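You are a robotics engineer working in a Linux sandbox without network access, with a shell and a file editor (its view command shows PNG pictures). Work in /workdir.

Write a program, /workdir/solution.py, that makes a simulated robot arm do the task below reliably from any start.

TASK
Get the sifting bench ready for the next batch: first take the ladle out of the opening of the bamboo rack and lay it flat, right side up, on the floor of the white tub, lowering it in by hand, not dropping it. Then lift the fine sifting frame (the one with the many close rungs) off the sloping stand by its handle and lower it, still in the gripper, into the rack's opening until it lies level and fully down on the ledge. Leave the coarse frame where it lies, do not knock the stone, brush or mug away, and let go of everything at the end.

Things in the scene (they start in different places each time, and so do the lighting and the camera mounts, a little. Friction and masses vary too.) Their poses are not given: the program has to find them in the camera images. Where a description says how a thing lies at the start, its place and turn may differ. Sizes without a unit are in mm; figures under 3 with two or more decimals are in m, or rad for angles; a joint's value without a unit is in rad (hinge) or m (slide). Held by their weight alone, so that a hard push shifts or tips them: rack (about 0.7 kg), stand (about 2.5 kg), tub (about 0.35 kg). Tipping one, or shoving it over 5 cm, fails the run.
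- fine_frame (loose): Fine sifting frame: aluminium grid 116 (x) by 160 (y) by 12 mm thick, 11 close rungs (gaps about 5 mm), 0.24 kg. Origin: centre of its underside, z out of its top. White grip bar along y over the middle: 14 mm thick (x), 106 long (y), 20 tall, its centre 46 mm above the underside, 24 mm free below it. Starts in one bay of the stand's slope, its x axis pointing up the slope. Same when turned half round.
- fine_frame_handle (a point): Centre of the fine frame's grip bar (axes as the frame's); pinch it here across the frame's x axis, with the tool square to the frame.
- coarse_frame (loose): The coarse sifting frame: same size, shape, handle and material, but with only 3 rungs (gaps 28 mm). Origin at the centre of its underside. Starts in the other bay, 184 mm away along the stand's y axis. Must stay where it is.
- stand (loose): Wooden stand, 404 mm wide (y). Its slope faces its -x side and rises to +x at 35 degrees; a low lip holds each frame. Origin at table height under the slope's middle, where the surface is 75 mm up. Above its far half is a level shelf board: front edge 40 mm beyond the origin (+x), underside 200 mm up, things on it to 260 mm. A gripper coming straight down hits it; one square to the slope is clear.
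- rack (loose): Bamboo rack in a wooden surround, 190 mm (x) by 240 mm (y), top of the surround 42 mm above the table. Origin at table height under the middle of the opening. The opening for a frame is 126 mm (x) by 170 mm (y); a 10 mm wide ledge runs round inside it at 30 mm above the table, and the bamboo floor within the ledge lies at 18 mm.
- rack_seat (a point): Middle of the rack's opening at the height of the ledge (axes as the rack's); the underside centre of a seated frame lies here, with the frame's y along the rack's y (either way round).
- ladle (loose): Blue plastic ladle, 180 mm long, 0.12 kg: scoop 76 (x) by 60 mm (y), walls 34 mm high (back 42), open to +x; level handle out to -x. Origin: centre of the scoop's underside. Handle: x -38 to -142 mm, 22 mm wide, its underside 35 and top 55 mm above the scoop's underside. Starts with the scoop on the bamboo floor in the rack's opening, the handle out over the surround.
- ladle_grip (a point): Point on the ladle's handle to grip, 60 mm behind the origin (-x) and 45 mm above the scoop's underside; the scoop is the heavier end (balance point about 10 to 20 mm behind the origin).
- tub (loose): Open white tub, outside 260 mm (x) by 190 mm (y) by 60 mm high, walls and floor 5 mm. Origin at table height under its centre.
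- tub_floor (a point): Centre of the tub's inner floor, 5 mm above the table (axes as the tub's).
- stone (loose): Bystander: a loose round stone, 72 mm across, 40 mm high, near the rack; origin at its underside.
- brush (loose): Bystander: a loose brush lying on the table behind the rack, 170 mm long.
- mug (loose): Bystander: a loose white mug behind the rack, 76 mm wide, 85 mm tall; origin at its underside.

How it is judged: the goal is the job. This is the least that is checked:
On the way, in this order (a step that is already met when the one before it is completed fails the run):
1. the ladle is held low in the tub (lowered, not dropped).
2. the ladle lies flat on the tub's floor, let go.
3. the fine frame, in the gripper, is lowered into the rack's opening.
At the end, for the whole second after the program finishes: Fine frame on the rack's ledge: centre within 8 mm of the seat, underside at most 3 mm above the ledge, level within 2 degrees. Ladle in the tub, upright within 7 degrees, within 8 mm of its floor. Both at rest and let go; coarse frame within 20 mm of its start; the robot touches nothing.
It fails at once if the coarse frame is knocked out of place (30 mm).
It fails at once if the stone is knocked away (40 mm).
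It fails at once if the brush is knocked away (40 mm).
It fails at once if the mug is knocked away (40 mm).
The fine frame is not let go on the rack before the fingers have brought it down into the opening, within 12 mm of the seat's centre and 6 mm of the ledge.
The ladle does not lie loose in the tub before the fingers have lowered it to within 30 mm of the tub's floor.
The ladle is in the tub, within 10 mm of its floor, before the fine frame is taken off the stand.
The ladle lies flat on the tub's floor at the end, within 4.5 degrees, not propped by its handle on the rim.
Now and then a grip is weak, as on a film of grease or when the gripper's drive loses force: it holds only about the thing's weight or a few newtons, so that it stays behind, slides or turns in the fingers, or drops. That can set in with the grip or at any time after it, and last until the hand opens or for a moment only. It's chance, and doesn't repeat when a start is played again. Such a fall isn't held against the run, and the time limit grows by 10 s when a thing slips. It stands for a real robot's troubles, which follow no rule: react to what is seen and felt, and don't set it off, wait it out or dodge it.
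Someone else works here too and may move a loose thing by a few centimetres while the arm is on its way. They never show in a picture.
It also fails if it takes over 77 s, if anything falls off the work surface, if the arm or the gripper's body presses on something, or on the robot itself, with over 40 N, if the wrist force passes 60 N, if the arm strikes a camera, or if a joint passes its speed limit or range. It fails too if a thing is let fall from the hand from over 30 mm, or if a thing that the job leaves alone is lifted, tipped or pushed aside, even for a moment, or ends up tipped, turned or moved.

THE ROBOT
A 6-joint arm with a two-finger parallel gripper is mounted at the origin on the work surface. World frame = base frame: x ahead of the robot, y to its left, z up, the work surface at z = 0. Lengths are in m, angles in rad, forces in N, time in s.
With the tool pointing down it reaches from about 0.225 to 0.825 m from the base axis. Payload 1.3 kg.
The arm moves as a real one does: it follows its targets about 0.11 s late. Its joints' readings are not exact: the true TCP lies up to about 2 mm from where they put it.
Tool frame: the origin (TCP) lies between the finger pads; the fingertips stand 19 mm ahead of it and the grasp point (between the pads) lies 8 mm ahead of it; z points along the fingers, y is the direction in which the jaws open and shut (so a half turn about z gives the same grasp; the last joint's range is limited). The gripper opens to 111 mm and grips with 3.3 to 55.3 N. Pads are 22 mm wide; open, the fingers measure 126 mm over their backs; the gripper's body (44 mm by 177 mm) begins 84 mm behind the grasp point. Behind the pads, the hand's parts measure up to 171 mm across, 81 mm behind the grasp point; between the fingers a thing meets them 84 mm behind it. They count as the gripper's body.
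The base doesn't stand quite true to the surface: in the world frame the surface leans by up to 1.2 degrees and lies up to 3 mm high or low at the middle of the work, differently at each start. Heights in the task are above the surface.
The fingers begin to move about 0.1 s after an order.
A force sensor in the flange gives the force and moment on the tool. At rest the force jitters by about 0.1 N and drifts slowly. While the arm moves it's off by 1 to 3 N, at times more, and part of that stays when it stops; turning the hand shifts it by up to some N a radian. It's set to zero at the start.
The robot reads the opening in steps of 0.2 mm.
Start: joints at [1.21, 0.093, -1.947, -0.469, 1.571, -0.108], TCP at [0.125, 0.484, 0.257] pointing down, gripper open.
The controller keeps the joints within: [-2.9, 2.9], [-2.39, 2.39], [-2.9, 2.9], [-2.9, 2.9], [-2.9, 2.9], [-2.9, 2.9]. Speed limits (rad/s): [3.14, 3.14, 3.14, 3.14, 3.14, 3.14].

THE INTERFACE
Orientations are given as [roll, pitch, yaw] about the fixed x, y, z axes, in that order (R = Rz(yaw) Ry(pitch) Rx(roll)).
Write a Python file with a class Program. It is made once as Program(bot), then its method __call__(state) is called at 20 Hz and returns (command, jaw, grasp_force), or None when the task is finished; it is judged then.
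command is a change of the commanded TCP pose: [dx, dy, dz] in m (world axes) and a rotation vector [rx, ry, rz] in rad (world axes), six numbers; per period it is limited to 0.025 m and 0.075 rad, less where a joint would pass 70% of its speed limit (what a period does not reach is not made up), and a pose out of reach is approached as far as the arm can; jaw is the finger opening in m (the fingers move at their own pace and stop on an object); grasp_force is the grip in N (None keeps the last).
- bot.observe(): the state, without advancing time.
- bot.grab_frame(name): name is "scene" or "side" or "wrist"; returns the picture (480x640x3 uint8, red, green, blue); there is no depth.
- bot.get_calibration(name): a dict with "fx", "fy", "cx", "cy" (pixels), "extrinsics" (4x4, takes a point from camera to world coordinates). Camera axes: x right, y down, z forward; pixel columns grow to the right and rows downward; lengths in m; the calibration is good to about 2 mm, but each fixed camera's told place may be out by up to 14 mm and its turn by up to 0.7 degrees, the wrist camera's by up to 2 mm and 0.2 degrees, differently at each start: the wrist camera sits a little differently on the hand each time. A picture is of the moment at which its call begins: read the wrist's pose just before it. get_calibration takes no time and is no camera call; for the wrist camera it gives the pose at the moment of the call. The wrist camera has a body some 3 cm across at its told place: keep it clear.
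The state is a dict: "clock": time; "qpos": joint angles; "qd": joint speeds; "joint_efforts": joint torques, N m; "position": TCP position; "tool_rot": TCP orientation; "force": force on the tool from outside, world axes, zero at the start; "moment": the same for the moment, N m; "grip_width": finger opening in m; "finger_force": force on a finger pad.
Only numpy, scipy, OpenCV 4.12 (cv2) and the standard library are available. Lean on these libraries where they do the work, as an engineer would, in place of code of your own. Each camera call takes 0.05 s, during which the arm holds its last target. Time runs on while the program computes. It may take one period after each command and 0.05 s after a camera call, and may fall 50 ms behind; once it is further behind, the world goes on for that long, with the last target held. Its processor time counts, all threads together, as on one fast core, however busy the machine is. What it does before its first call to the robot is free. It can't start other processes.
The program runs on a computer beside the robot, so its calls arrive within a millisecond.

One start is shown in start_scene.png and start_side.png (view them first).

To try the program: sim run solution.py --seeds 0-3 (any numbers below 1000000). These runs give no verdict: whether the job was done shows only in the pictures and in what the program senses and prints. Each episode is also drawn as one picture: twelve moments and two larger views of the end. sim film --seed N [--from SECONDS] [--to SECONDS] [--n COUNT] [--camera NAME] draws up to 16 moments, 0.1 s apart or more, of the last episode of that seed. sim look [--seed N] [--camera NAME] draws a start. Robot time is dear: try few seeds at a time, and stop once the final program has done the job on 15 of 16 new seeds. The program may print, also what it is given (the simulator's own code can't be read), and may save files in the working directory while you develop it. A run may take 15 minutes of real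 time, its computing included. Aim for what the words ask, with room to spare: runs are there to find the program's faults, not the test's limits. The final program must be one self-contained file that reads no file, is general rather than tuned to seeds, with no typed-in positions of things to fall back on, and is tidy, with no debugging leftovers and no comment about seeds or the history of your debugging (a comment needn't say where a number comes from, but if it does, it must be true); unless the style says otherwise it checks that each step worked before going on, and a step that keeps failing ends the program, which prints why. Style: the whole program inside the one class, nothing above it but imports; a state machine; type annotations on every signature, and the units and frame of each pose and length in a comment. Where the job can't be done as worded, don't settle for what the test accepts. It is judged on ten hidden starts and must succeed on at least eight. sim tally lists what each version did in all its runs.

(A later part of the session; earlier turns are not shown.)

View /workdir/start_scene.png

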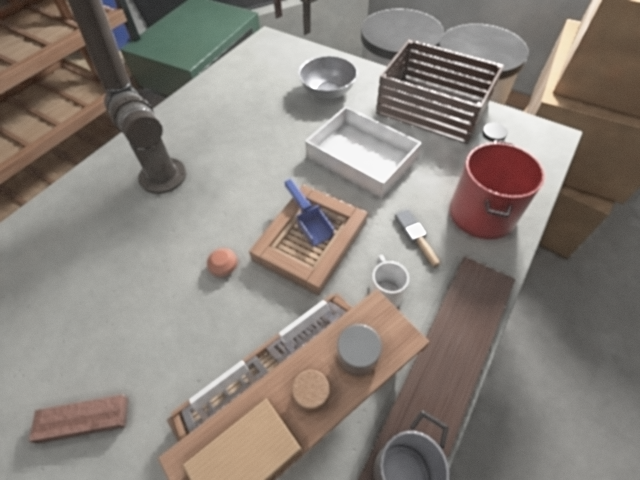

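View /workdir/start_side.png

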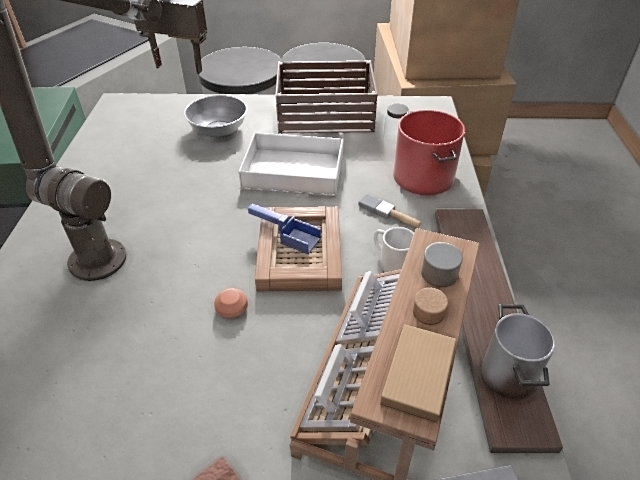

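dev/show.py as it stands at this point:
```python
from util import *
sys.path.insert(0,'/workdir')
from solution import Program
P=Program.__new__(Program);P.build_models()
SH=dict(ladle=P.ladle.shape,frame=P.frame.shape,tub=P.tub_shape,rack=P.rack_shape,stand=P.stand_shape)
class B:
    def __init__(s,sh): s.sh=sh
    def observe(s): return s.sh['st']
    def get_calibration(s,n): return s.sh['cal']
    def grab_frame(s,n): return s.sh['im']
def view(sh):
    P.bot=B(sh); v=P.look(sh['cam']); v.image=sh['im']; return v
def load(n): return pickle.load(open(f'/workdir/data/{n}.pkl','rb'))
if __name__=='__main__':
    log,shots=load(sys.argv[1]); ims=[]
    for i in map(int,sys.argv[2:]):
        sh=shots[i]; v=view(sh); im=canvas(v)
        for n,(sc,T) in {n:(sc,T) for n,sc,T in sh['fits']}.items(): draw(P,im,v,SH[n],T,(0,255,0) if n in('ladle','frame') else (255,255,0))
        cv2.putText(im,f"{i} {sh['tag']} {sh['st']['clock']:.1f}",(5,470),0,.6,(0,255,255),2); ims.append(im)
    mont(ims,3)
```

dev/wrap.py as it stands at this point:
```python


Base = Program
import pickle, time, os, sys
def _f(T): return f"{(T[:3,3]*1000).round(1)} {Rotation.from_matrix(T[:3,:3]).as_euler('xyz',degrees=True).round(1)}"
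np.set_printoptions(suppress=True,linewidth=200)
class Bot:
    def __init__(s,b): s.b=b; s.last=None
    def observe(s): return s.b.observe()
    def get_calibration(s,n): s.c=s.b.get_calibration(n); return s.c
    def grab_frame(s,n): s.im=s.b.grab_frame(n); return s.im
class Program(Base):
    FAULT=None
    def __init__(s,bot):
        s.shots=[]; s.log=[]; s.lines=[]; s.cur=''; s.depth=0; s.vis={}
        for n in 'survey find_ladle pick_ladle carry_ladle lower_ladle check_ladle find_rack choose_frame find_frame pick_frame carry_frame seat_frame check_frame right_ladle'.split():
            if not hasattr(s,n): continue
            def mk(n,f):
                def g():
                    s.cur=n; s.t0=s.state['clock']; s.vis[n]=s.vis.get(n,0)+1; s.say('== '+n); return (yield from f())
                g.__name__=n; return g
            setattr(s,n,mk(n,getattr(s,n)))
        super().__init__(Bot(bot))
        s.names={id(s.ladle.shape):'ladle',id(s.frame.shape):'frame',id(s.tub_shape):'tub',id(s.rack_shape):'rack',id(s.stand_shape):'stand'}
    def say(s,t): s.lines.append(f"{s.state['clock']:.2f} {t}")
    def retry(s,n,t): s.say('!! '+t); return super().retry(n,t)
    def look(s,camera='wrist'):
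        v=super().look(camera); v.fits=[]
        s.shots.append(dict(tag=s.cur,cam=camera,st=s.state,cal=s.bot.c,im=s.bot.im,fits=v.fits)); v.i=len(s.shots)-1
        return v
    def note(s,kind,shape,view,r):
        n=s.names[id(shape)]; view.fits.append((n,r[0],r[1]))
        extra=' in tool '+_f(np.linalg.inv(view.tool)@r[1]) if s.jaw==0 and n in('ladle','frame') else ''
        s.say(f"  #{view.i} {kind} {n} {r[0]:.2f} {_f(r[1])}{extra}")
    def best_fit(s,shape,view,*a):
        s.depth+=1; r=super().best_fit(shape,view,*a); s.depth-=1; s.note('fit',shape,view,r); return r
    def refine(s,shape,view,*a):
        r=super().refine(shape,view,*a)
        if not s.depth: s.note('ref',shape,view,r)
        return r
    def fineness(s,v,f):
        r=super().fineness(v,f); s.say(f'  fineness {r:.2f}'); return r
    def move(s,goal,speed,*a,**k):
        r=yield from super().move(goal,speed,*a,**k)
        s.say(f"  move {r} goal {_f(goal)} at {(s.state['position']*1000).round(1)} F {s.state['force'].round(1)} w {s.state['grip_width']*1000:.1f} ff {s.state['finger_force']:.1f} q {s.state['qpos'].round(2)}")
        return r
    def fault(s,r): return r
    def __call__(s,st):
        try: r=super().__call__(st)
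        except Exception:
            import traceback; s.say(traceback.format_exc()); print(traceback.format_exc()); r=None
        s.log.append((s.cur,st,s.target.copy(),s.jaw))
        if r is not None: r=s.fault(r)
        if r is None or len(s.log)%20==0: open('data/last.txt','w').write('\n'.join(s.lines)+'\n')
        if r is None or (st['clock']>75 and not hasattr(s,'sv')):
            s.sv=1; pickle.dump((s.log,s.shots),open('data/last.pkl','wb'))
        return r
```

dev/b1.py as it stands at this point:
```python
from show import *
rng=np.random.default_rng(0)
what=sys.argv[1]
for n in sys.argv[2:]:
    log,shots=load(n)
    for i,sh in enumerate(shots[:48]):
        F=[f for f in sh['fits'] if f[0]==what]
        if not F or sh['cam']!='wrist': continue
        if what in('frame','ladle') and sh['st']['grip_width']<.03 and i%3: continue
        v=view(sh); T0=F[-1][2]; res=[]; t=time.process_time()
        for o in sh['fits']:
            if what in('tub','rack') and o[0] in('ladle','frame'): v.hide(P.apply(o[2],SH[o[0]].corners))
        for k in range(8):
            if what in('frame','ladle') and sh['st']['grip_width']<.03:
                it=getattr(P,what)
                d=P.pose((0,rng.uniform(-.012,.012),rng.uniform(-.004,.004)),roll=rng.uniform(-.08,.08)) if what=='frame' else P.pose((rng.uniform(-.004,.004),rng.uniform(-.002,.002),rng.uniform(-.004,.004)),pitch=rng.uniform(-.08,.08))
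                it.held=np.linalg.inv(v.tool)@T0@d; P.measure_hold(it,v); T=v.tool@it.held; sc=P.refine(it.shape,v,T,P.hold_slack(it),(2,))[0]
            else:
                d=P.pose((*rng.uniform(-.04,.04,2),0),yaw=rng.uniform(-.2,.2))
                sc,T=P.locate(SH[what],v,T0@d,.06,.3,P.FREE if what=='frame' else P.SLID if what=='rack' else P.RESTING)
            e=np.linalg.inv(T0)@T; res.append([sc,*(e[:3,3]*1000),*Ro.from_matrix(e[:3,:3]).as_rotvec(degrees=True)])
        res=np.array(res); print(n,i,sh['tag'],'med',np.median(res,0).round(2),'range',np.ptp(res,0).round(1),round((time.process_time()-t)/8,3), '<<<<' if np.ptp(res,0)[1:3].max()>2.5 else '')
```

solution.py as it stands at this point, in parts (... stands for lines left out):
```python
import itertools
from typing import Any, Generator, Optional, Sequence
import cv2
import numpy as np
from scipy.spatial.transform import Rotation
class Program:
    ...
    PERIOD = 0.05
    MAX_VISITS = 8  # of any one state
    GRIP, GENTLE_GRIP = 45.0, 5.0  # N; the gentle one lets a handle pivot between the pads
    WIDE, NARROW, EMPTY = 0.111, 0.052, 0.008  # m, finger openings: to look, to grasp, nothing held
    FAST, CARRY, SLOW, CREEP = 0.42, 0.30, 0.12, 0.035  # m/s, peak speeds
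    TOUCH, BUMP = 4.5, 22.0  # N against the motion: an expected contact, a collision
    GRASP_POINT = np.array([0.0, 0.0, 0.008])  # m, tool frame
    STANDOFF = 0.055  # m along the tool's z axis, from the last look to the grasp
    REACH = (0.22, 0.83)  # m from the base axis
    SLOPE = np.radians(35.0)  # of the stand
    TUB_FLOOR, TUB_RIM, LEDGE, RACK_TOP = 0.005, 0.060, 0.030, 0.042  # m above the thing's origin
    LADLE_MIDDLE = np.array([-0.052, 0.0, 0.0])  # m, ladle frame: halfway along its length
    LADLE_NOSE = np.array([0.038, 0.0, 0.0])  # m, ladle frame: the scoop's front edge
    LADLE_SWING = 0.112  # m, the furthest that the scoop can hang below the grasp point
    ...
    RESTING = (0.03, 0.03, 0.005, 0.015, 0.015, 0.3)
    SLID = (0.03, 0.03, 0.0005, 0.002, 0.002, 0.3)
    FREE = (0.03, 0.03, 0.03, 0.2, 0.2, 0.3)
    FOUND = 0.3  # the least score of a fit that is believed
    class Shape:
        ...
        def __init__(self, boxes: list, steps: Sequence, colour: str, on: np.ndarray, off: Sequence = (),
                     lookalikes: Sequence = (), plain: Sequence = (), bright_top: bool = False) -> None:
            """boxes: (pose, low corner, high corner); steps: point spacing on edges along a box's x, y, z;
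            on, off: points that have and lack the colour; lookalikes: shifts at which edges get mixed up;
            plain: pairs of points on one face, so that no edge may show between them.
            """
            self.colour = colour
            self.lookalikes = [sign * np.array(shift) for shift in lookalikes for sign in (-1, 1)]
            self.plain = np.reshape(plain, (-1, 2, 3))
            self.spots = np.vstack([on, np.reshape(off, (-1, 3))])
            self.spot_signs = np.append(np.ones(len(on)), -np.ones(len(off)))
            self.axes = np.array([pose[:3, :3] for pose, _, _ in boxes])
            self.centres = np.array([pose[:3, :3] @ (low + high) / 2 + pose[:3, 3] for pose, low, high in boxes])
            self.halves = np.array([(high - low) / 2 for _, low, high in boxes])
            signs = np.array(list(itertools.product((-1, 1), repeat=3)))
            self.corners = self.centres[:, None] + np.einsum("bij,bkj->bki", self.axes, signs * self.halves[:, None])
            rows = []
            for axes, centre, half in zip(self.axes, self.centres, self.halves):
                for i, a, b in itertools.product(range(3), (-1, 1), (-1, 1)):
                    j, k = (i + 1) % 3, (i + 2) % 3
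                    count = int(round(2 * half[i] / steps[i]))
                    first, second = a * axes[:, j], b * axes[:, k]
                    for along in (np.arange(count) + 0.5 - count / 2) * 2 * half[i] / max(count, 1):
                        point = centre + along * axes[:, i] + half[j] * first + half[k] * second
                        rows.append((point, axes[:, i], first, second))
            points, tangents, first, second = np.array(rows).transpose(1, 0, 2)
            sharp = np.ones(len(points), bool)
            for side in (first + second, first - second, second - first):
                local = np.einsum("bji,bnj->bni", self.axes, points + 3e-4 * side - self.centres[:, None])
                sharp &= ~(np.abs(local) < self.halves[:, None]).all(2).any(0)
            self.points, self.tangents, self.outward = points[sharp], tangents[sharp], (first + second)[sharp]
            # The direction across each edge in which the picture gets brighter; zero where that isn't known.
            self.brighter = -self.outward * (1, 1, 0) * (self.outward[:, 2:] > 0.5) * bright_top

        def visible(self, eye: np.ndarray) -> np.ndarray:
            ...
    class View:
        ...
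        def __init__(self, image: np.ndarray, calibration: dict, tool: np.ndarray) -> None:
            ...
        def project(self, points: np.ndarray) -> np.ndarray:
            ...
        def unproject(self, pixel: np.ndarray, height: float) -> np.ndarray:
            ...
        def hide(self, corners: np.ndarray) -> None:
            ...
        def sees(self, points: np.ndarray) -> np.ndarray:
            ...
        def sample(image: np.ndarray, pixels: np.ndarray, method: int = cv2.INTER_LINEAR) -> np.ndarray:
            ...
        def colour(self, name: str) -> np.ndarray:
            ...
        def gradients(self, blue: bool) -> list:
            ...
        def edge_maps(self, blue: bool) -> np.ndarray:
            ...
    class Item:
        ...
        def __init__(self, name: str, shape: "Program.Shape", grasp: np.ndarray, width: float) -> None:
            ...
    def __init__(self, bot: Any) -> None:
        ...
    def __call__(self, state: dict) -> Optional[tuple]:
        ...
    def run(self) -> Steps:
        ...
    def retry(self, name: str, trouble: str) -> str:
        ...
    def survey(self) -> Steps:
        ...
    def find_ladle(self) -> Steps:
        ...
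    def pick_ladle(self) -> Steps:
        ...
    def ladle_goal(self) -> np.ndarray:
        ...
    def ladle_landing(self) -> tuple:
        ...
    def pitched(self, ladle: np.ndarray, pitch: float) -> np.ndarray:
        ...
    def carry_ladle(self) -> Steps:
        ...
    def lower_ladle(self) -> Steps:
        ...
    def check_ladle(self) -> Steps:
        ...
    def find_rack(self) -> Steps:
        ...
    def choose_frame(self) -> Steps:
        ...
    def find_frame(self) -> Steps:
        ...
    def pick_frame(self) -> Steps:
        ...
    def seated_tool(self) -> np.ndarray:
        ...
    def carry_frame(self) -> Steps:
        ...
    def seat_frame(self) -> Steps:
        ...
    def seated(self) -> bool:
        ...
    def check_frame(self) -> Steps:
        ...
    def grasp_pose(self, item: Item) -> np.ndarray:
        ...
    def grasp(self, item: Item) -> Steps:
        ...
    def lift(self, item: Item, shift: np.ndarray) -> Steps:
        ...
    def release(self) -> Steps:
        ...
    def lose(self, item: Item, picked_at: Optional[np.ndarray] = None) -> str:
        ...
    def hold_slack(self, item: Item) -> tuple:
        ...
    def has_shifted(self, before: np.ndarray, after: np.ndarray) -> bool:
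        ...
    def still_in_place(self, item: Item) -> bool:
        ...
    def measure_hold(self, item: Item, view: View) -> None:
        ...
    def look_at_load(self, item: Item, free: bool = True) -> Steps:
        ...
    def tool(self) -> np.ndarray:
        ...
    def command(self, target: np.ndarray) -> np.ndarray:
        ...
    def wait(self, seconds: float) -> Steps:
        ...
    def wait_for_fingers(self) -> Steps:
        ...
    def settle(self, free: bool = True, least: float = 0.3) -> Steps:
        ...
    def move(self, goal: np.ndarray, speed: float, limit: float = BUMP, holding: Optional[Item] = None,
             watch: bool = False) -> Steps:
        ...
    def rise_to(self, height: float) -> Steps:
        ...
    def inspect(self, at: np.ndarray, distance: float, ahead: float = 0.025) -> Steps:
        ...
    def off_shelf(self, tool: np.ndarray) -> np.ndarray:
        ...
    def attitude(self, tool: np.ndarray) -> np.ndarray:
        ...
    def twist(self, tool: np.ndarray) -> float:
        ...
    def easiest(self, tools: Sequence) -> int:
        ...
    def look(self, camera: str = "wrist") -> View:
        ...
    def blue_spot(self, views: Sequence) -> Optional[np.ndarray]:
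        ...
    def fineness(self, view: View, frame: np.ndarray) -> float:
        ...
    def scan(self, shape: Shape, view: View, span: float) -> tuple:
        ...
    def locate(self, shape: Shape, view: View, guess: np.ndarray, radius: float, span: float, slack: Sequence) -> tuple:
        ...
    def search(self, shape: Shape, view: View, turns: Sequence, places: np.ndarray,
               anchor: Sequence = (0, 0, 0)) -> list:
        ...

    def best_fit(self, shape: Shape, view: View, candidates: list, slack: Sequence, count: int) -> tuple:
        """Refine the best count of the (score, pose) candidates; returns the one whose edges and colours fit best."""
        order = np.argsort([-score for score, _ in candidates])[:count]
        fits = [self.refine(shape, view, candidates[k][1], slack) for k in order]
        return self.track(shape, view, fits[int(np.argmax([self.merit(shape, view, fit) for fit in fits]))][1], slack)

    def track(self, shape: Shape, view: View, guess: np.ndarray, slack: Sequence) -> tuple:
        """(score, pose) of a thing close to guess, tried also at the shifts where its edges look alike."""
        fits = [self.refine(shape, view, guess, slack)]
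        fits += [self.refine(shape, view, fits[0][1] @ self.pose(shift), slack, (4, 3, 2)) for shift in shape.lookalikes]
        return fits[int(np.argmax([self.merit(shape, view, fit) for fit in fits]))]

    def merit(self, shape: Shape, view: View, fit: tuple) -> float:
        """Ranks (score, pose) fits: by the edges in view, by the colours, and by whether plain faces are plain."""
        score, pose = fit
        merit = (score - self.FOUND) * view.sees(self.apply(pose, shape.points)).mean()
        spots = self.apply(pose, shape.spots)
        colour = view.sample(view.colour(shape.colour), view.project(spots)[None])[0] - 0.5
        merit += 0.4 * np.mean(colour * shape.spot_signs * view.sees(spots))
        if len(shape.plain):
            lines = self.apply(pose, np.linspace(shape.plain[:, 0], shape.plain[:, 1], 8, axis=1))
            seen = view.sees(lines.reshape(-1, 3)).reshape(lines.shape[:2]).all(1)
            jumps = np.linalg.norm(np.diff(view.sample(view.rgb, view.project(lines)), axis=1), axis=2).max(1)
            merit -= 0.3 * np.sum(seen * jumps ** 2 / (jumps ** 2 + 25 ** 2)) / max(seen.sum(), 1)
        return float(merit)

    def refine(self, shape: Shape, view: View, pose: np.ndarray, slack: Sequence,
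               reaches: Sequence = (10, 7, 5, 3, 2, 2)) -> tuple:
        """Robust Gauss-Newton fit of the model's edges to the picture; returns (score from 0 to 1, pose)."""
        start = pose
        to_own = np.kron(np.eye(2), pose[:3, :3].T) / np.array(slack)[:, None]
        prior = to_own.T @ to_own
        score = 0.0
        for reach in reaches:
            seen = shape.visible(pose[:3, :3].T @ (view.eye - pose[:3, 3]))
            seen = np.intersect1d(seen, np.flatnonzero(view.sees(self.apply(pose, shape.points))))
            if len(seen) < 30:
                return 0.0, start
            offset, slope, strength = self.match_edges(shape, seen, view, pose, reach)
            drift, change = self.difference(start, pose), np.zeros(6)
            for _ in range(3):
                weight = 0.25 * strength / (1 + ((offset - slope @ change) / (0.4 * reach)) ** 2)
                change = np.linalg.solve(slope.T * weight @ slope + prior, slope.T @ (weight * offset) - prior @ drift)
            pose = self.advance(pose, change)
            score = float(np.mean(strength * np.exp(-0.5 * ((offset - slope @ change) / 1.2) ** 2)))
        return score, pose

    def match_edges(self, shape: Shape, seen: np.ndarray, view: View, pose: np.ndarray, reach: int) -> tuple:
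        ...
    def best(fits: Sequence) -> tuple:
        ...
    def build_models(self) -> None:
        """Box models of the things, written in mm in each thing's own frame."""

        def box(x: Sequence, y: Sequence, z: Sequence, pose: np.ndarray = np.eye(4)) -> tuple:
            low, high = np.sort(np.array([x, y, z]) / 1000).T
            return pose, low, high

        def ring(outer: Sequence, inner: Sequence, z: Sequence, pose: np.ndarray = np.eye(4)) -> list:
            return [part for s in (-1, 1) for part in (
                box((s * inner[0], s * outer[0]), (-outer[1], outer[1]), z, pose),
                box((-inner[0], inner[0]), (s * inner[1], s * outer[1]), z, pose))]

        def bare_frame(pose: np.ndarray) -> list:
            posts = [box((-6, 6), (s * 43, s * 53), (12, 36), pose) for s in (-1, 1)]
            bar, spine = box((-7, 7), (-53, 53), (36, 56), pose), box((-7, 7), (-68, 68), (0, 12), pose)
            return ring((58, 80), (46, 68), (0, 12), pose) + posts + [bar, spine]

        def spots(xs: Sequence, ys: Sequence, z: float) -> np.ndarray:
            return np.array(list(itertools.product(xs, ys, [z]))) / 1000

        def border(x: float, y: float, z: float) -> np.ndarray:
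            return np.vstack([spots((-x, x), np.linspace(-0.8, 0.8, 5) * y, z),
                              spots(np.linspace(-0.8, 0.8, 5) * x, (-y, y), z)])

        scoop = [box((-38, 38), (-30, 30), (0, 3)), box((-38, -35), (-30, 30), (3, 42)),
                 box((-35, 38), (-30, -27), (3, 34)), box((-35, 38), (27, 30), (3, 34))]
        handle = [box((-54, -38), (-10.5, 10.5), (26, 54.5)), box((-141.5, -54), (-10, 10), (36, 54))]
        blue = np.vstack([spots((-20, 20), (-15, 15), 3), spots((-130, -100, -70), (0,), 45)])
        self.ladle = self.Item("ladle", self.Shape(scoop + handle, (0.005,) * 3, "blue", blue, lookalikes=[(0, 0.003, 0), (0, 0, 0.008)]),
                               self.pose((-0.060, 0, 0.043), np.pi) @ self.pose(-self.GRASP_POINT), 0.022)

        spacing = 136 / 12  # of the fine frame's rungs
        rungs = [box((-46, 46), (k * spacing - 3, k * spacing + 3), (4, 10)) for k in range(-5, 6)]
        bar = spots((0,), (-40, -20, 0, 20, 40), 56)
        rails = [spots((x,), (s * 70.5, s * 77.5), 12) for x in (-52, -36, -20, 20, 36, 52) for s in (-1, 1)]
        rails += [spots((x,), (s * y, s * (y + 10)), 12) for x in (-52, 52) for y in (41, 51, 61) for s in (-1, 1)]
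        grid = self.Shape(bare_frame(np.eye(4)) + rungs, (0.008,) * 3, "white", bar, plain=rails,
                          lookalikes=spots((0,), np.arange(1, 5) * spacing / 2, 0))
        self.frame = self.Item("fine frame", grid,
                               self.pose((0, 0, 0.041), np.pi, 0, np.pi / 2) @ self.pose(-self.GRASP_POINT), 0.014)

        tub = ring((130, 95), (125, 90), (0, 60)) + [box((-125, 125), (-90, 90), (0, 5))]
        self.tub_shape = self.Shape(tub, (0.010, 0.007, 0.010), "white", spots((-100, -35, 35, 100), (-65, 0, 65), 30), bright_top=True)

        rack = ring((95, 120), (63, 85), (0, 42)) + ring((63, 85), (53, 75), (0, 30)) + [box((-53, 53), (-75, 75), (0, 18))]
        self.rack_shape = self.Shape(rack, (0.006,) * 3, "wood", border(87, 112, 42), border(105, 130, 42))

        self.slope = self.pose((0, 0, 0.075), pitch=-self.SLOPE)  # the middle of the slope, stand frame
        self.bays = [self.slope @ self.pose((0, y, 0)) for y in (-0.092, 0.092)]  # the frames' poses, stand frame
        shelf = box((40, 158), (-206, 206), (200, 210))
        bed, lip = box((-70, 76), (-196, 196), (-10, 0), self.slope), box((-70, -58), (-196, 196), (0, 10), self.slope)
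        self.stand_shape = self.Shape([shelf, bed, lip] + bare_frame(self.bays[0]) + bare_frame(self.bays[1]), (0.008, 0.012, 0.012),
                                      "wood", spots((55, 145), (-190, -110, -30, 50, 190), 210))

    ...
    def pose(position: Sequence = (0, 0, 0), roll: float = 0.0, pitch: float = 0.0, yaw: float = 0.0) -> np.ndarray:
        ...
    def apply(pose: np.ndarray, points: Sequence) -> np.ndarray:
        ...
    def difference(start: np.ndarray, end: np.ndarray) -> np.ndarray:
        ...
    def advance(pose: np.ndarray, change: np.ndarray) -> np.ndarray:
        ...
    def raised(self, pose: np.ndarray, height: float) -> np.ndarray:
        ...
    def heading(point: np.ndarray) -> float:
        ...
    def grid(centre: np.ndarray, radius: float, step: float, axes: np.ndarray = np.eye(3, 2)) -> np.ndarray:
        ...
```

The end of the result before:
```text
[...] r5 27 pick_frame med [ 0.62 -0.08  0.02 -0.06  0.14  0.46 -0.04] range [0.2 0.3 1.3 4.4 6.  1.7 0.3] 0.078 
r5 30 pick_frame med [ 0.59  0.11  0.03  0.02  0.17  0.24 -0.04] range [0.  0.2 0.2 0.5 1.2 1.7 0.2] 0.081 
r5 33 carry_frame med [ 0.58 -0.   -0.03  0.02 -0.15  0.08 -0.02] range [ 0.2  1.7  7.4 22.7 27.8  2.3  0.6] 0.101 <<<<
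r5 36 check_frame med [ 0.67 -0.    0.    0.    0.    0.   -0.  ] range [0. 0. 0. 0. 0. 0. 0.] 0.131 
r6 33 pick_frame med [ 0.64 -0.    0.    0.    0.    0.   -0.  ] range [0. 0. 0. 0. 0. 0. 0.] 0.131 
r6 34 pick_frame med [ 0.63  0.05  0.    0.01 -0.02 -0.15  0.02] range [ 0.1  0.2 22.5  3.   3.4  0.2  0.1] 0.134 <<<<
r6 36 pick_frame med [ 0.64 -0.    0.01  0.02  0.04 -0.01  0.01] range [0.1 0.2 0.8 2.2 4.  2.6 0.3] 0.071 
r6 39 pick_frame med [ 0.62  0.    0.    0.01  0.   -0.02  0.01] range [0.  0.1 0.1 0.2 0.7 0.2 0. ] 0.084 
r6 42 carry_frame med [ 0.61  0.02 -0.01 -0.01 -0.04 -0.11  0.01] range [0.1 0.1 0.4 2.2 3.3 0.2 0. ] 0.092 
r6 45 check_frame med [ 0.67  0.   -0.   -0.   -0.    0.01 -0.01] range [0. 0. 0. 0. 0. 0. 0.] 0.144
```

```bash
cd /workdir; python3 - <<'E'
s=open('solution.py').read()
def rep(a,b,n=1):
    global s
    assert s.count(a)>=1,a
    s=s.replace(a,b)
a=s.index("    def track("); b=s.index("    def merit(")
s=s[:a]+'''    def track(self, shape: Shape, view: View, guess: np.ndarray, slack: Sequence) -> tuple:
        """(score, pose) of a thing close to guess; hops to look-alike poses for as long as they fit better."""
        fit = self.refine(shape, view, guess, slack)
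        for _ in range(3):
            fits = [fit] + [self.refine(shape, view, guess, slack, fit[1] @ hop) for hop in shape.lookalikes]
            merits = [self.merit(shape, view, each) for each in fits]
            fit = fits[int(np.argmax(merits))]
            if max(merits) < merits[0] + 0.01:
                break
        return fit

'''+s[b:]
rep('''    def refine(self, shape: Shape, view: View, pose: np.ndarray, slack: Sequence,
               reaches: Sequence = (10, 7, 5, 3, 2, 2)) -> tuple:
        """Robust Gauss-Newton fit of the model's edges to the picture; returns (score from 0 to 1, pose)."""
        start = pose
        to_own = np.kron(np.eye(2), pose[:3, :3].T) / np.array(slack)[:, None]
''','''    def refine(self, shape: Shape, view: View, guess: np.ndarray, slack: Sequence,
               start: Optional[np.ndarray] = None) -> tuple:
        """Robust Gauss-Newton fit of the model's edges to the picture; returns (score from 0 to 1, pose).

        The fit is drawn to guess as slack allows; it begins there, or looks more narrowly round start.
        """
        pose, reaches = (guess, (10, 7, 5, 3, 2, 2)) if start is None else (start, (4, 3, 2, 2))  # reaches in pixels
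        to_own = np.kron(np.eye(2), guess[:3, :3].T) / np.array(slack)[:, None]
''')
rep("return 0.0, start","return 0.0, guess")
rep("drift, change = self.difference(start, pose), np.zeros(6)","drift, change = self.difference(guess, pose), np.zeros(6)")
rep("[sign * np.array(shift) for shift in lookalikes for sign in (-1, 1)]","[hop for pose in lookalikes for hop in (pose, np.linalg.inv(pose))]")
rep("lookalikes: shifts at which edges get mixed up;","lookalikes: changes of pose that mix edges up;")
rep("lookalikes=[(0, 0.003, 0), (0, 0, 0.008)])","lookalikes=[self.pose((0, 0.003, 0)), self.pose((0, 0, 0.008)), self.pose(pitch=0.1)])")
rep("lookalikes=spots((0,), np.arange(1, 5) * spacing / 2, 0))","lookalikes=hops)")
rep("        grid = self.Shape(","""        hops = [self.pose((0, k * spacing / 2000, 0)) for k in (1, 2, 4)]
        hops += [self.pose((0, 0, 0.004)), self.pose(roll=0.05)]
        grid = self.Shape(""")
open('solution.py','w').write(s)
s=open('dev/wrap.py').read()
s=s.replace("    def refine(s,","""    def track(s,shape,view,*a):
        s.depth+=1; r=super().track(shape,view,*a); s.depth-=1
        if not s.depth: s.note('trk',shape,view,r)
        return r
    def locate(s,shape,view,*a):
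        s.depth+=1; r=super().locate(shape,view,*a); s.depth-=1; s.note('loc',shape,view,r); return r
    def refine(s,""").replace("s.depth-=1; s.note('fit',shape,view,r); return r","s.depth-=1\n        if not s.depth: s.note('fit',shape,view,r)\n        return r")
open('dev/wrap.py','w').write(s)
E
sed -i 's/P.hold_slack(it),(2,))/P.hold_slack(it),T)/' dev/b1.py
export OMP_NUM_THREADS=1; python3 dev/b1.py frame r0 r1 r2 r3 r4 r5 r6 >o1 & python3 dev/b1.py ladle r0 r1 r2 r3 r4 r5 r6 >o2 & python3 dev/b1.py rack r0 r1 r2 r3 r4 r5 r6 >o3 &  python3 dev/b1.py tub r0 r1 r2 r3 r4 r5 r6 >o4; wait; cat o1; echo; awk 'NR%3==0 || /<</' o2; echo;  awk 'NR%3==0 || /<</' o3; echo; cat o4
```

```text
r0 24 pick_frame med [ 0.66  0.01  0.02 -0.17  0.18 -0.    0.01] range [0.  0.  0.  0.  0.1 0.  0. ] 0.248 
r0 25 pick_frame med [ 0.63  0.   -0.01  0.01 -0.06  0.04  0.  ] range [0.  0.  0.  0.  0.3 0.2 0. ] 0.318 
r0 27 pick_frame med [ 0.63  0.94 -0.28 -0.51 -1.32 -1.5   0.07] range [0.  0.6 0.5 4.  5.  1.6 0.3] 0.203 
r0 30 pick_frame med [ 0.6   0.02  0.04 -0.4  -0.25 -0.24 -0.07] range [0.  0.1 0.8 3.4 5.6 1.1 0.1] 0.221 
r0 33 carry_frame med [ 0.63  0.03  0.01 -0.06  0.09 -0.21  0.04] range [0.  0.  0.  0.  0.  0.1 0. ] 0.194 
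r0 36 check_frame med [ 0.69 -0.01  0.    0.    0.    0.   -0.01] range [0. 0. 0. 0. 0. 0. 0.] 0.285 
r1 24 pick_frame med [ 0.61  0.01 -0.01 -0.04 -0.03 -0.15  0.02] range [0. 0. 0. 0. 0. 0. 0.] 0.295 
r1 25 pick_frame med [ 0.34  0.09 37.47 -0.4  -2.32 -0.17 -0.01] range [ 0.3  0.3 56.4  1.1  2.6  2.4  4.8] 0.234 <<<<
r1 27 pick_frame med [ 0.6   0.18 -5.62  0.13 -0.24  1.19 -0.26] range [0.  0.  0.  0.1 0.  0.1 0. ] 0.189 
r1 30 pick_frame med [ 0.55  0.11 -5.47  0.46  0.11  1.22 -0.15] range [0.  0.  0.1 0.1 0.6 1.2 0.2] 0.196 
r1 33 carry_frame med [  0.62   0.21 -11.99  -1.21  -1.3    0.    -0.03] range [0.  0.1 0.1 0.1 0.8 1.3 0.2] 0.228 
r1 36 carry_frame med [  0.61   0.15 -11.5   -0.41  -0.06  -0.06   0.06] range [ 0.2  0.9 26.7  1.5  8.6  1.5  0.1] 0.267 <<<<
r1 39 carry_frame med [  0.58   0.07 -11.42  -0.26   0.13  -0.11   0.05] range [0. 0. 0. 0. 0. 0. 0.] 0.263 
r1 42 carry_frame med [  0.58   0.18 -11.66  -0.53  -0.91  -0.24   0.  ] range [ 0.2  0.7 27.3  3.5  4.7  1.   0.2] 0.191 <<<<
r1 45 carry_frame med [  0.61   0.12 -11.54  -0.31  -0.62  -0.25   0.06] range [0.  0.  0.  0.1 0.2 0.1 0. ] 0.206 
r2 25 pick_frame med [ 0.64  0.82 -0.18 -1.27 -0.15 -0.8   0.14] range [0.  0.  0.1 0.5 0.7 0.1 0.1] 0.246 
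r2 26 pick_frame med [ 0.62  0.5  -0.11 -0.59 -0.24 -0.57  0.08] range [0.  0.1 0.  0.1 0.1 0.6 0.1] 0.277 
r2 27 pick_frame med [ 0.64  0.89  0.25 -3.22  1.9  -0.56  0.1 ] range [0.  0.6 0.6 4.  5.  0.7 0.2] 0.188 
r2 30 pick_frame med [ 0.62 -0.23  0.3  -1.72  2.13  0.28 -0.12] range [0.  0.  0.  0.1 0.2 0.1 0. ] 0.174 
r2 33 pick_frame med [ 0.59 -0.07  0.37 -1.65  2.46 -0.38 -0.06] range [0.  0.  0.  0.1 0.2 0.2 0. ] 0.216 
r2 36 seat_frame med [ 0.62  0.    0.02 -0.02  0.11 -0.02  0.  ] range [0.  0.3 0.3 2.7 2.8 0.3 0.1] 0.12 
r2 38 check_frame med [ 0.65 -0.13  0.05  0.9   0.27 -0.07 -0.03] range [0.  0.1 0.1 0.6 0.3 0.1 0. ] 0.252 
r3 25 pick_frame med [ 0.65  0.43  0.05  0.63  0.15 -0.54  0.12] range [0.  0.6 0.1 2.3 1.2 0.9 0.1] 0.286 
r3 26 pick_frame med [ 0.61 -0.33  0.78 -1.64  3.98  0.86 -0.01] range [0.  0.4 0.4 1.5 1.5 0.4 0. ] 0.311 
r3 27 pick_frame med [ 0.64 -0.01  6.48  0.03  0.2   0.28 -0.1 ] range [0.  0.1 0.3 0.4 0.9 0.  0.1] 0.166 
r3 30 pick_frame med [ 0.61 -0.03  6.51 -0.05  0.25  0.31 -0.1 ] range [0.  0.  0.  0.  0.2 0.  0. ] 0.22 
r3 33 pick_frame med [ 0.58 -0.08  6.31 -0.21  0.24 -0.35 -0.31] range [0.  0.  0.8 3.5 4.9 0.4 0. ] 0.159 
r3 36 seat_frame med [ 0.61  0.01  8.47  0.84  7.33 -0.6   0.15] range [0.  0.7 1.  3.9 3.8 0.6 0.2] 0.193 
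r3 39 seat_frame med [ 0.63 -0.45  6.94  2.34  1.38  0.2   0.01] range [0.  0.1 0.1 0.3 0.5 0.1 0. ] 0.191 
r3 42 seat_frame med [ 0.62 -0.39  7.35  2.57  4.11 -0.59  0.07] range [0.  0.3 0.7 3.7 3.3 0.4 0. ] 0.158 
r3 45 seat_frame med [ 0.64 -0.23  6.96  2.72  1.49 -0.09  0.01] range [0.  0.3 0.9 4.  4.8 0.2 0.1] 0.174 
r4 24 pick_frame med [ 0.64  0.04 -0.13  0.57 -0.71 -0.17 -0.03] range [0.  0.1 0.  0.2 0.4 0.4 0. ] 0.283 
r4 25 pick_frame med [ 0.62 -0.17  0.11  0.25  0.36  0.29 -0.07] range [0.  1.  0.3 0.8 1.  1.3 0.2] 0.262 
r4 27 pick_frame med [ 0.64 -0.    0.02 -0.01  0.14  0.05  0.  ] range [0.  0.  0.  0.1 0.3 0.3 0. ] 0.207 
r4 30 pick_frame med [ 0.6  -0.   -0.   -0.   -0.01 -0.03  0.  ] range [0.  0.  0.  0.  0.1 0.1 0. ] 0.217 
r4 33 carry_frame med [ 0.6   0.25 -0.06 -0.11 -0.19 -0.06  0.03] range [0.  0.2 0.1 0.2 0.6 0.2 0. ] 0.203 
r4 36 check_frame med [ 0.67 -0.05 -0.06  0.41 -0.02  0.06  0.04] range [0. 0. 0. 0. 0. 0. 0.] 0.345 
r5 24 pick_frame med [ 0.63 -0.1  -0.15  0.44 -0.84  1.49 -0.05] range [0.  0.1 0.3 1.2 2.1 0.6 0. ] 0.268 
r5 25 pick_frame med [ 0.61 -0.25 -0.06 -0.48 -0.02  0.67 -0.02] range [0.  0.8 0.6 3.8 4.  2.5 0.3] 0.332 
r5 27 pick_frame med [ 0.6  -0.11 -0.17  2.12 -1.7  -0.06  0.01] range [0.  0.3 0.1 1.8 1.3 1.6 0.2] 0.238 
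r5 30 pick_frame med [ 0.58 -0.04  0.04 -0.07  0.18  0.01  0.02] range [0.  0.3 0.2 0.7 1.2 0.7 0.1] 0.203 
r5 33 carry_frame med [ 0.56  0.2  -0.42  2.25 -3.27 -0.21  0.06] range [ 0.2  1.5  6.9 23.3 24.4  1.6  0.3] 0.237 <<<<
r5 36 check_frame med [ 0.67 -0.   -0.   -0.    0.   -0.01  0.  ] range [0. 0. 0. 0. 0. 0. 0.] 0.222 
r6 33 pick_frame med [ 0.64  0.   -0.01 -0.02 -0.07  0.03 -0.  ] range [0.  0.1 0.  0.1 0.2 0.1 0. ] 0.216 
r6 34 pick_frame med [ 0.63  0.02 -0.01  0.01 -0.07 -0.09  0.01] range [ 0.2  0.1 34.   0.4  0.6  1.5  0.3] 0.257 <<<<
r6 36 pick_frame med [ 0.64  0.01 -0.   -0.01 -0.01  0.   -0.  ] range [0. 0. 0. 0. 0. 0. 0.] 0.156 
r6 39 pick_frame med [ 0.62  0.   -0.   -0.   -0.01 -0.03  0.  ] range [0. 0. 0. 0. 0. 0. 0.] 0.188 
r6 42 carry_frame med [ 0.61  0.02 -0.01 -0.   -0.04 -0.11  0.01] range [0.  0.1 0.2 0.6 1.4 0.1 0. ] 0.176 
r6 45 check_frame med [ 0.67  0.   -0.   -0.   -0.    0.01 -0.01] range [0. 0. 0. 0. 0. 0. 0.] 0.256 

r0 4 pick_ladle med [ 0.59 -0.01 -0.08 -0.01 -0.14  0.11  0.01] range [0.  0.  0.2 0.2 0.3 0.  0. ] 0.108 
r0 12 pick_ladle med [ 0.61 -4.11 -0.9  -2.71 -0.09  4.7  -1.37] range [0.  0.  0.2 0.2 0.3 0.2 0. ] 0.035 
r0 21 check_ladle med [ 0.56 -0.01  0.41  0.07  0.65  0.01 -0.1 ] range [0.  0.  0.1 0.  0.1 0.  0. ] 0.108 
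r1 4 pick_ladle med [ 0.64 -0.06  0.12  0.13  0.22  0.25 -0.04] range [0.  0.1 0.2 0.3 0.2 0.1 0.1] 0.117 
r1 12 pick_ladle med [ 0.67 -0.    0.06  0.03  0.11  0.01 -0.01] range [0.  0.  0.2 0.1 0.3 0.1 0. ] 0.044 
r1 21 check_ladle med [ 0.56 -0.01 -0.03 -0.09 -0.03 -0.   -0.01] range [0.  0.  0.1 0.1 0.1 0.  0. ] 0.094 
r2 4 pick_ladle med [ 0.55 -0.16  0.48  0.62  0.87  0.35  0.11] range [0.  0.  0.3 0.3 0.4 0.3 0.3] 0.094 
r2 12 pick_ladle med [ 0.58 -0.    0.07  0.04  0.13  0.01 -0.01] range [0.  0.  0.2 0.1 0.3 0.  0. ] 0.041 
r2 21 lower_ladle med [ 0.63  0.    0.01  0.01  0.01  0.02 -0.01] range [0.  0.1 0.2 0.2 0.4 0.5 0. ] 0.042 
r3 3 pick_ladle med [ 0.6   0.03 -0.3   0.17 -0.51 -0.47  0.08] range [0.  0.  0.  0.3 0.  0.  0. ] 0.089 
r3 9 pick_ladle med [ 0.64 -0.01  0.05  0.04  0.1   0.   -0.01] range [0.  0.  0.1 0.1 0.2 0.1 0. ] 0.024 
r3 18 lower_ladle med [ 0.64 -0.    0.05  0.04  0.08 -0.01 -0.01] range [0.  0.  0.2 0.1 0.3 0.5 0.1] 0.042 
r4 2 find_ladle med [ 0.53 -0.06 -0.23  0.71 -0.74  0.08  0.06] range [0.  0.2 0.1 0.6 0.1 0.2 0. ] 0.09 
r4 6 pick_ladle med [ 0.64 -0.01  0.1   0.06  0.17 -0.    0.  ] range [0.  0.1 0.2 0.2 0.3 0.3 0. ] 0.036 
r4 15 lower_ladle med [ 0.62  0.01 -0.01 -0.04 -0.02  0.05 -0.01] range [0.  0.1 0.2 0.2 0.4 0.6 0.1] 0.034 
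r5 2 find_ladle med [ 0.54 -0.1  -0.02  1.57 -0.13  0.06  0.03] range [0.  0.1 0.1 1.5 0.1 0.1 0. ] 0.085 
r5 6 pick_ladle med [ 0.61 -0.    0.12  0.06  0.23  0.02 -0.02] range [0.  0.  0.2 0.1 0.3 0.1 0. ] 0.049 
r5 15 lower_ladle med [ 0.58  0.    0.01 -0.01  0.03 -0.   -0.01] range [0.  0.  0.2 0.1 0.4 0.1 0. ] 0.052 
r6 2 find_ladle med [ 0.54 -0.02 -0.39  0.72 -0.87  0.05  0.1 ] range [0. 0. 0. 0. 0. 0. 0.] 0.094 
r6 6 pick_ladle med [ 0.57 -0.6  -0.54  7.65 -0.2   3.89 -0.39] range [0.  0.  0.1 0.1 0.2 0.4 0.1] 0.094 
r6 11 pick_ladle med [ 0.55  0.01 -0.08 -0.05 -0.16 -0.09 -0.01] range [0.  0.  0.1 0.1 0.2 0.1 0. ] 0.11 
r6 18 pick_ladle med [0.57 0.   0.   0.01 0.   0.01 0.01] range [0.  0.  0.2 0.1 0.3 0.1 0. ] 0.043 
r6 27 lower_ladle med [ 0.61  0.   -0.02 -0.01 -0.03  0.    0.  ] range [0.  0.  0.2 0.1 0.3 0.  0. ] 0.043 

r0 34 seat_frame med [ 0.58  0.11 -0.27  0.86  0.04 -0.02 -0.1 ] range [0. 0. 0. 0. 0. 0. 0.] 0.05 
r1 22 find_rack med [ 0.63 -0.02 -0.01  0.01  0.    0.02  0.02] range [0. 0. 0. 0. 0. 0. 0.] 0.055 
r1 35 seat_frame med [ 0.58  0.01  0.03 -0.06 -0.03  0.03  0.01] range [0. 0. 0. 0. 0. 0. 0.] 0.05 
r1 38 seat_frame med [ 0.59  0.   -0.01  0.03 -0.02  0.03 -0.  ] range [0. 0. 0. 0. 0. 0. 0.] 0.048 
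r1 41 seat_frame med [ 0.61  0.01 -0.01  0.07 -0.03  0.    0.  ] range [0. 0. 0. 0. 0. 0. 0.] 0.047 
r1 44 seat_frame med [ 0.6   0.01 -0.02  0.06 -0.02  0.02  0.01] range [0. 0. 0. 0. 0. 0. 0.] 0.046 
r1 47 seat_frame med [ 0.6   0.02 -0.02  0.09 -0.02  0.01  0.03] range [0. 0. 0. 0. 0. 0. 0.] 0.053 
r2 35 seat_frame med [ 0.77 -0.03 -0.03  0.15  0.05 -0.    0.01] range [0. 0. 0. 0. 0. 0. 0.] 0.044 
r2 38 check_frame med [ 0.73  0.02 -0.01 -0.    0.   -0.03 -0.01] range [0. 0. 0. 0. 0. 0. 0.] 0.045 
r3 35 seat_frame med [ 0.7  -0.01  0.01  0.29  0.05 -0.01 -0.02] range [0. 0. 0. 0. 0. 0. 0.] 0.047 
r3 38 seat_frame med [ 0.7  -0.    0.    0.03  0.03 -0.01  0.01] range [0. 0. 0. 0. 0. 0. 0.] 0.048 
r3 41 seat_frame med [ 0.62 -0.04  1.5  -0.03  0.03 -0.   -0.06] range [0.1 0.  4.7 0.  0.  0.  0.1] 0.047 <<<<
r3 44 seat_frame med [ 0.68  0.    0.07 -0.05  0.02 -0.   -0.01] range [0.  0.  1.4 0.  0.  0.  0. ] 0.042 
r3 47 seat_frame med [ 0.56  0.02  0.03 -0.06  0.02 -0.    0.01] range [0.  0.  7.7 0.  0.  0.  0. ] 0.044 <<<<
r4 34 seat_frame med [ 0.62 -0.01 -0.13  0.5   0.03 -0.01 -0.01] range [0. 0. 0. 0. 0. 0. 0.] 0.045 
r5 22 find_rack med [ 0.66 -0.01  0.02  0.    0.01  0.   -0.  ] range [0. 0. 0. 0. 0. 0. 0.] 0.055 
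r5 35 seat_frame med [ 0.59 -0.08 -0.03  0.21  0.06 -0.04  0.03] range [0. 0. 0. 0. 0. 0. 0.] 0.052 
r6 42 carry_frame med [0.65 0.06 0.   0.17 0.02 0.   0.01] range [0. 0. 0. 0. 0. 0. 0.] 0.04 
r6 45 check_frame med [ 0.67  0.02 -0.    0.01  0.01 -0.01 -0.01] range [0. 0. 0. 0. 0. 0. 0.] 0.044 

r0 14 carry_ladle med [ 0.57 -0.17  0.15  0.31  0.21  0.1   0.  ] range [0. 0. 0. 0. 0. 0. 0.] 0.041 
r0 15 lower_ladle med [ 0.62 -0.22  0.19  0.43  0.65  0.1   0.08] range [0. 0. 0. 0. 0. 0. 0.] 0.043 
r0 21 check_ladle med [ 0.66 -0.05  0.09  0.    0.24  0.05  0.01] range [0. 0. 0. 0. 0. 0. 0.] 0.042 
r1 14 carry_ladle med [ 0.61 -0.26  0.02  0.21  0.05  0.39  0.02] range [0.  0.1 0.  0.1 0.  0.1 0. ] 0.039 
r1 15 lower_ladle med [ 0.59 -0.23  0.06  0.36  0.1   0.43  0.  ] range [0. 0. 0. 0. 0. 0. 0.] 0.04 
r1 21 check_ladle med [ 0.68 -0.04  0.   -0.02 -0.02  0.24  0.01] range [0. 0. 0. 0. 0. 0. 0.] 0.04 
r2 14 carry_ladle med [ 0.6  -0.17  0.07  0.16  0.07  0.09 -0.03] range [0. 0. 0. 0. 0. 0. 0.] 0.038 
r2 15 carry_ladle med [ 0.63 -0.26  0.09  0.16  0.08  0.15 -0.05] range [0. 0. 0. 0. 0. 0. 0.] 0.039 
r2 16 lower_ladle med [ 0.59 -0.19  0.11  0.03  0.28  0.06 -0.02] range [0. 0. 0. 0. 0. 0. 0.] 0.039 
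r2 22 check_ladle med [ 0.7  -0.01  0.13  0.05  0.26 -0.14  0.04] range [0.  0.  0.  0.  0.1 0.1 0. ] 0.038 
r3 14 carry_ladle med [ 0.48  0.48 28.65 -1.89 -0.01 -0.18 -0.22] range [ 0.1  1.3 31.8  7.8  0.   0.3  0.1] 0.035 <<<<
r3 15 carry_ladle med [ 0.6   0.07  0.02 -0.2   0.1  -0.1   0.02] range [0. 0. 0. 0. 0. 0. 0.] 0.04 
r3 16 lower_ladle med [ 0.61  0.21 -0.06 -0.32  0.03 -0.32  0.04] range [0. 0. 0. 0. 0. 0. 0.] 0.041 
r3 22 check_ladle med [ 0.68 -0.02 -0.05 -0.02 -0.02 -0.04  0.04] range [0. 0. 0. 0. 0. 0. 0.] 0.04 
r4 14 carry_ladle med [ 0.6  -0.13 -0.1  -0.06 -0.11  0.37 -0.05] range [0. 0. 0. 0. 0. 0. 0.] 0.041 
r4 15 lower_ladle med [ 0.61 -0.06 -0.1  -0.18 -0.27  0.32 -0.06] range [0. 0. 0. 0. 0. 0. 0.] 0.043 
r4 21 check_ladle med [ 0.72 -0.04 -0.02 -0.07 -0.    0.13  0.  ] range [0. 0. 0. 0. 0. 0. 0.] 0.04 
r5 14 carry_ladle med [ 0.63 -0.24  0.13  0.24  0.18  0.18 -0.03] range [0. 0. 0. 0. 0. 0. 0.] 0.04 
r5 15 lower_ladle med [ 0.66 -0.25  0.21  0.32  0.45  0.18 -0.02] range [ 0.2 12.8  0.2  0.2  0.3  0.1  0.1] 0.044 <<<<
r5 21 check_ladle med [0.7  0.   0.14 0.06 0.3  0.04 0.  ] range [0. 0. 0. 0. 0. 0. 0.] 0.041 
r6 21 carry_ladle med [ 0.57 -0.3   0.01  0.33 -0.1   0.44 -0.03] range [0.  0.1 0.  0.1 0.1 0.1 0. ] 0.04 
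r6 22 lower_ladle med [  0.52 -35.77   0.08   0.14   0.17   0.37  -0.1 ] range [ 0.  35.1  0.1  0.2  0.2  0.2  0.1] 0.042 <<<<
r6 23 carry_ladle med [ 0.56 -0.18 -0.06  0.15 -0.17  0.25 -0.02] range [ 0.1 36.6  0.   0.2  0.1  0.2  0.1] 0.041 <<<<
r6 24 lower_ladle med [ 0.52 -0.02  0.05 -0.01  0.16  0.06  0.01] range [0.  7.1 0.1 0.1 0.2 0.  0. ] 0.041 <<<<
r6 30 check_ladle med [ 0.65 -0.03  0.03 -0.01  0.19  0.1   0.03] range [0. 0. 0. 0. 0. 0. 0.] 0.039
```

```bash
cd /workdir; cat > dev/cal.py <<'E'
from show import *
def box(x,y,z):
    lo,hi=np.sort(np.array([x,y,z])/1000).T; return np.eye(4),lo,hi
def shape(p):
    parts=[]
    for s in(-1,1):
        parts+=[box((s*p['ix'],s*p['ox']),(-p['oy'],p['oy']),(p['z0'],12)),box((-p['ix'],p['ix']),(s*p['iy'],s*p['oy']),(p['z0'],12)),box((-p['pw'],p['pw']),(s*43,s*p['py']),(12,36))]
    parts+=[box((-p['bw'],p['bw']),(-p['by'],p['by']),(36,p['bz'])),box((-p['sw'],p['sw']),(-p['iy'],p['iy']),(0,p['sz']))]
    parts+=[box((-p['ix'],p['ix']),(k*p['sp']/5-p['rw'],k*p['sp']/5+p['rw']),(p['r0'],p['r1'])) for k in range(-5,6)]
    return P.Shape(parts,(.008,)*3,'white',P.frame.shape.spots)
V=[]
for n in 'r0 r1 r2 r3 r4 r5 r6'.split():
    log,shots=load(n); idx=[i for i,s in enumerate(shots) if any(f[0]=='frame' for f in s['fits'])]
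    for i in idx[:3]+[idx[9],idx[-1]]:
        v=view(shots[i]); T=[f for f in shots[i]['fits'] if f[0]=='frame'][-1][2]
        V.append((v,P.locate(SH['frame'],v,T,.03,.1,P.FREE)[1]))
p=dict(ix=46,ox=58,oy=80,iy=68,z0=0,pw=6,py=53,bw=7,by=53,bz=56,sw=7,sz=12,sp=56.67,rw=3,r0=4,r1=10)
def ev(p):
    sh=shape(p); return np.mean([max(P.refine(sh,v,T,P.FREE,T@P.pose(roll=r))[0] for r in (0,-.04,.04)) for v,T in V])
best=ev(p); print(best)
for rnd in range(2):
  for k,st in dict(r1=1,r0=1.5,rw=.3,sp=.4,ix=.4,iy=.4,sw=.5,sz=1,bw=.5,by=.7,pw=.7,py=1).items():
    for d in (st,-st):
        while True:
            q=dict(p);q[k]+=d; e=ev(q)
            if e>best+.001: best,p=e,q; print(k,p[k],round(e,4),flush=True)
            else: break
print(p)
E
OMP_NUM_THREADS=1 python3 dev/cal.py; python3 dev/show.py r3 14 15 16
```

View /workdir/m.png

```text
0.6327533907083881
r1 9 0.6423
r1 8 0.6486
r1 7 0.6553
r1 6 0.666
r0 5.5 0.6823
r0 7.0 0.6868
rw 3.3 0.704
sp 57.07 0.7061
r0 5.5 0.7111
iy 68.4 0.7124
sw 6.5 0.7135
sw 6.0 0.7149
{'ix': 46, 'ox': 58, 'oy': 80, 'iy': 68.4, 'z0': 0, 'pw': 6, 'py': 53, 'bw': 7, 'by': 53, 'bz': 56, 'sw': 6.0, 'sz': 12, 'sp': 57.07, 'rw': 3.3, 'r0': 5.5, 'r1': 6}
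```

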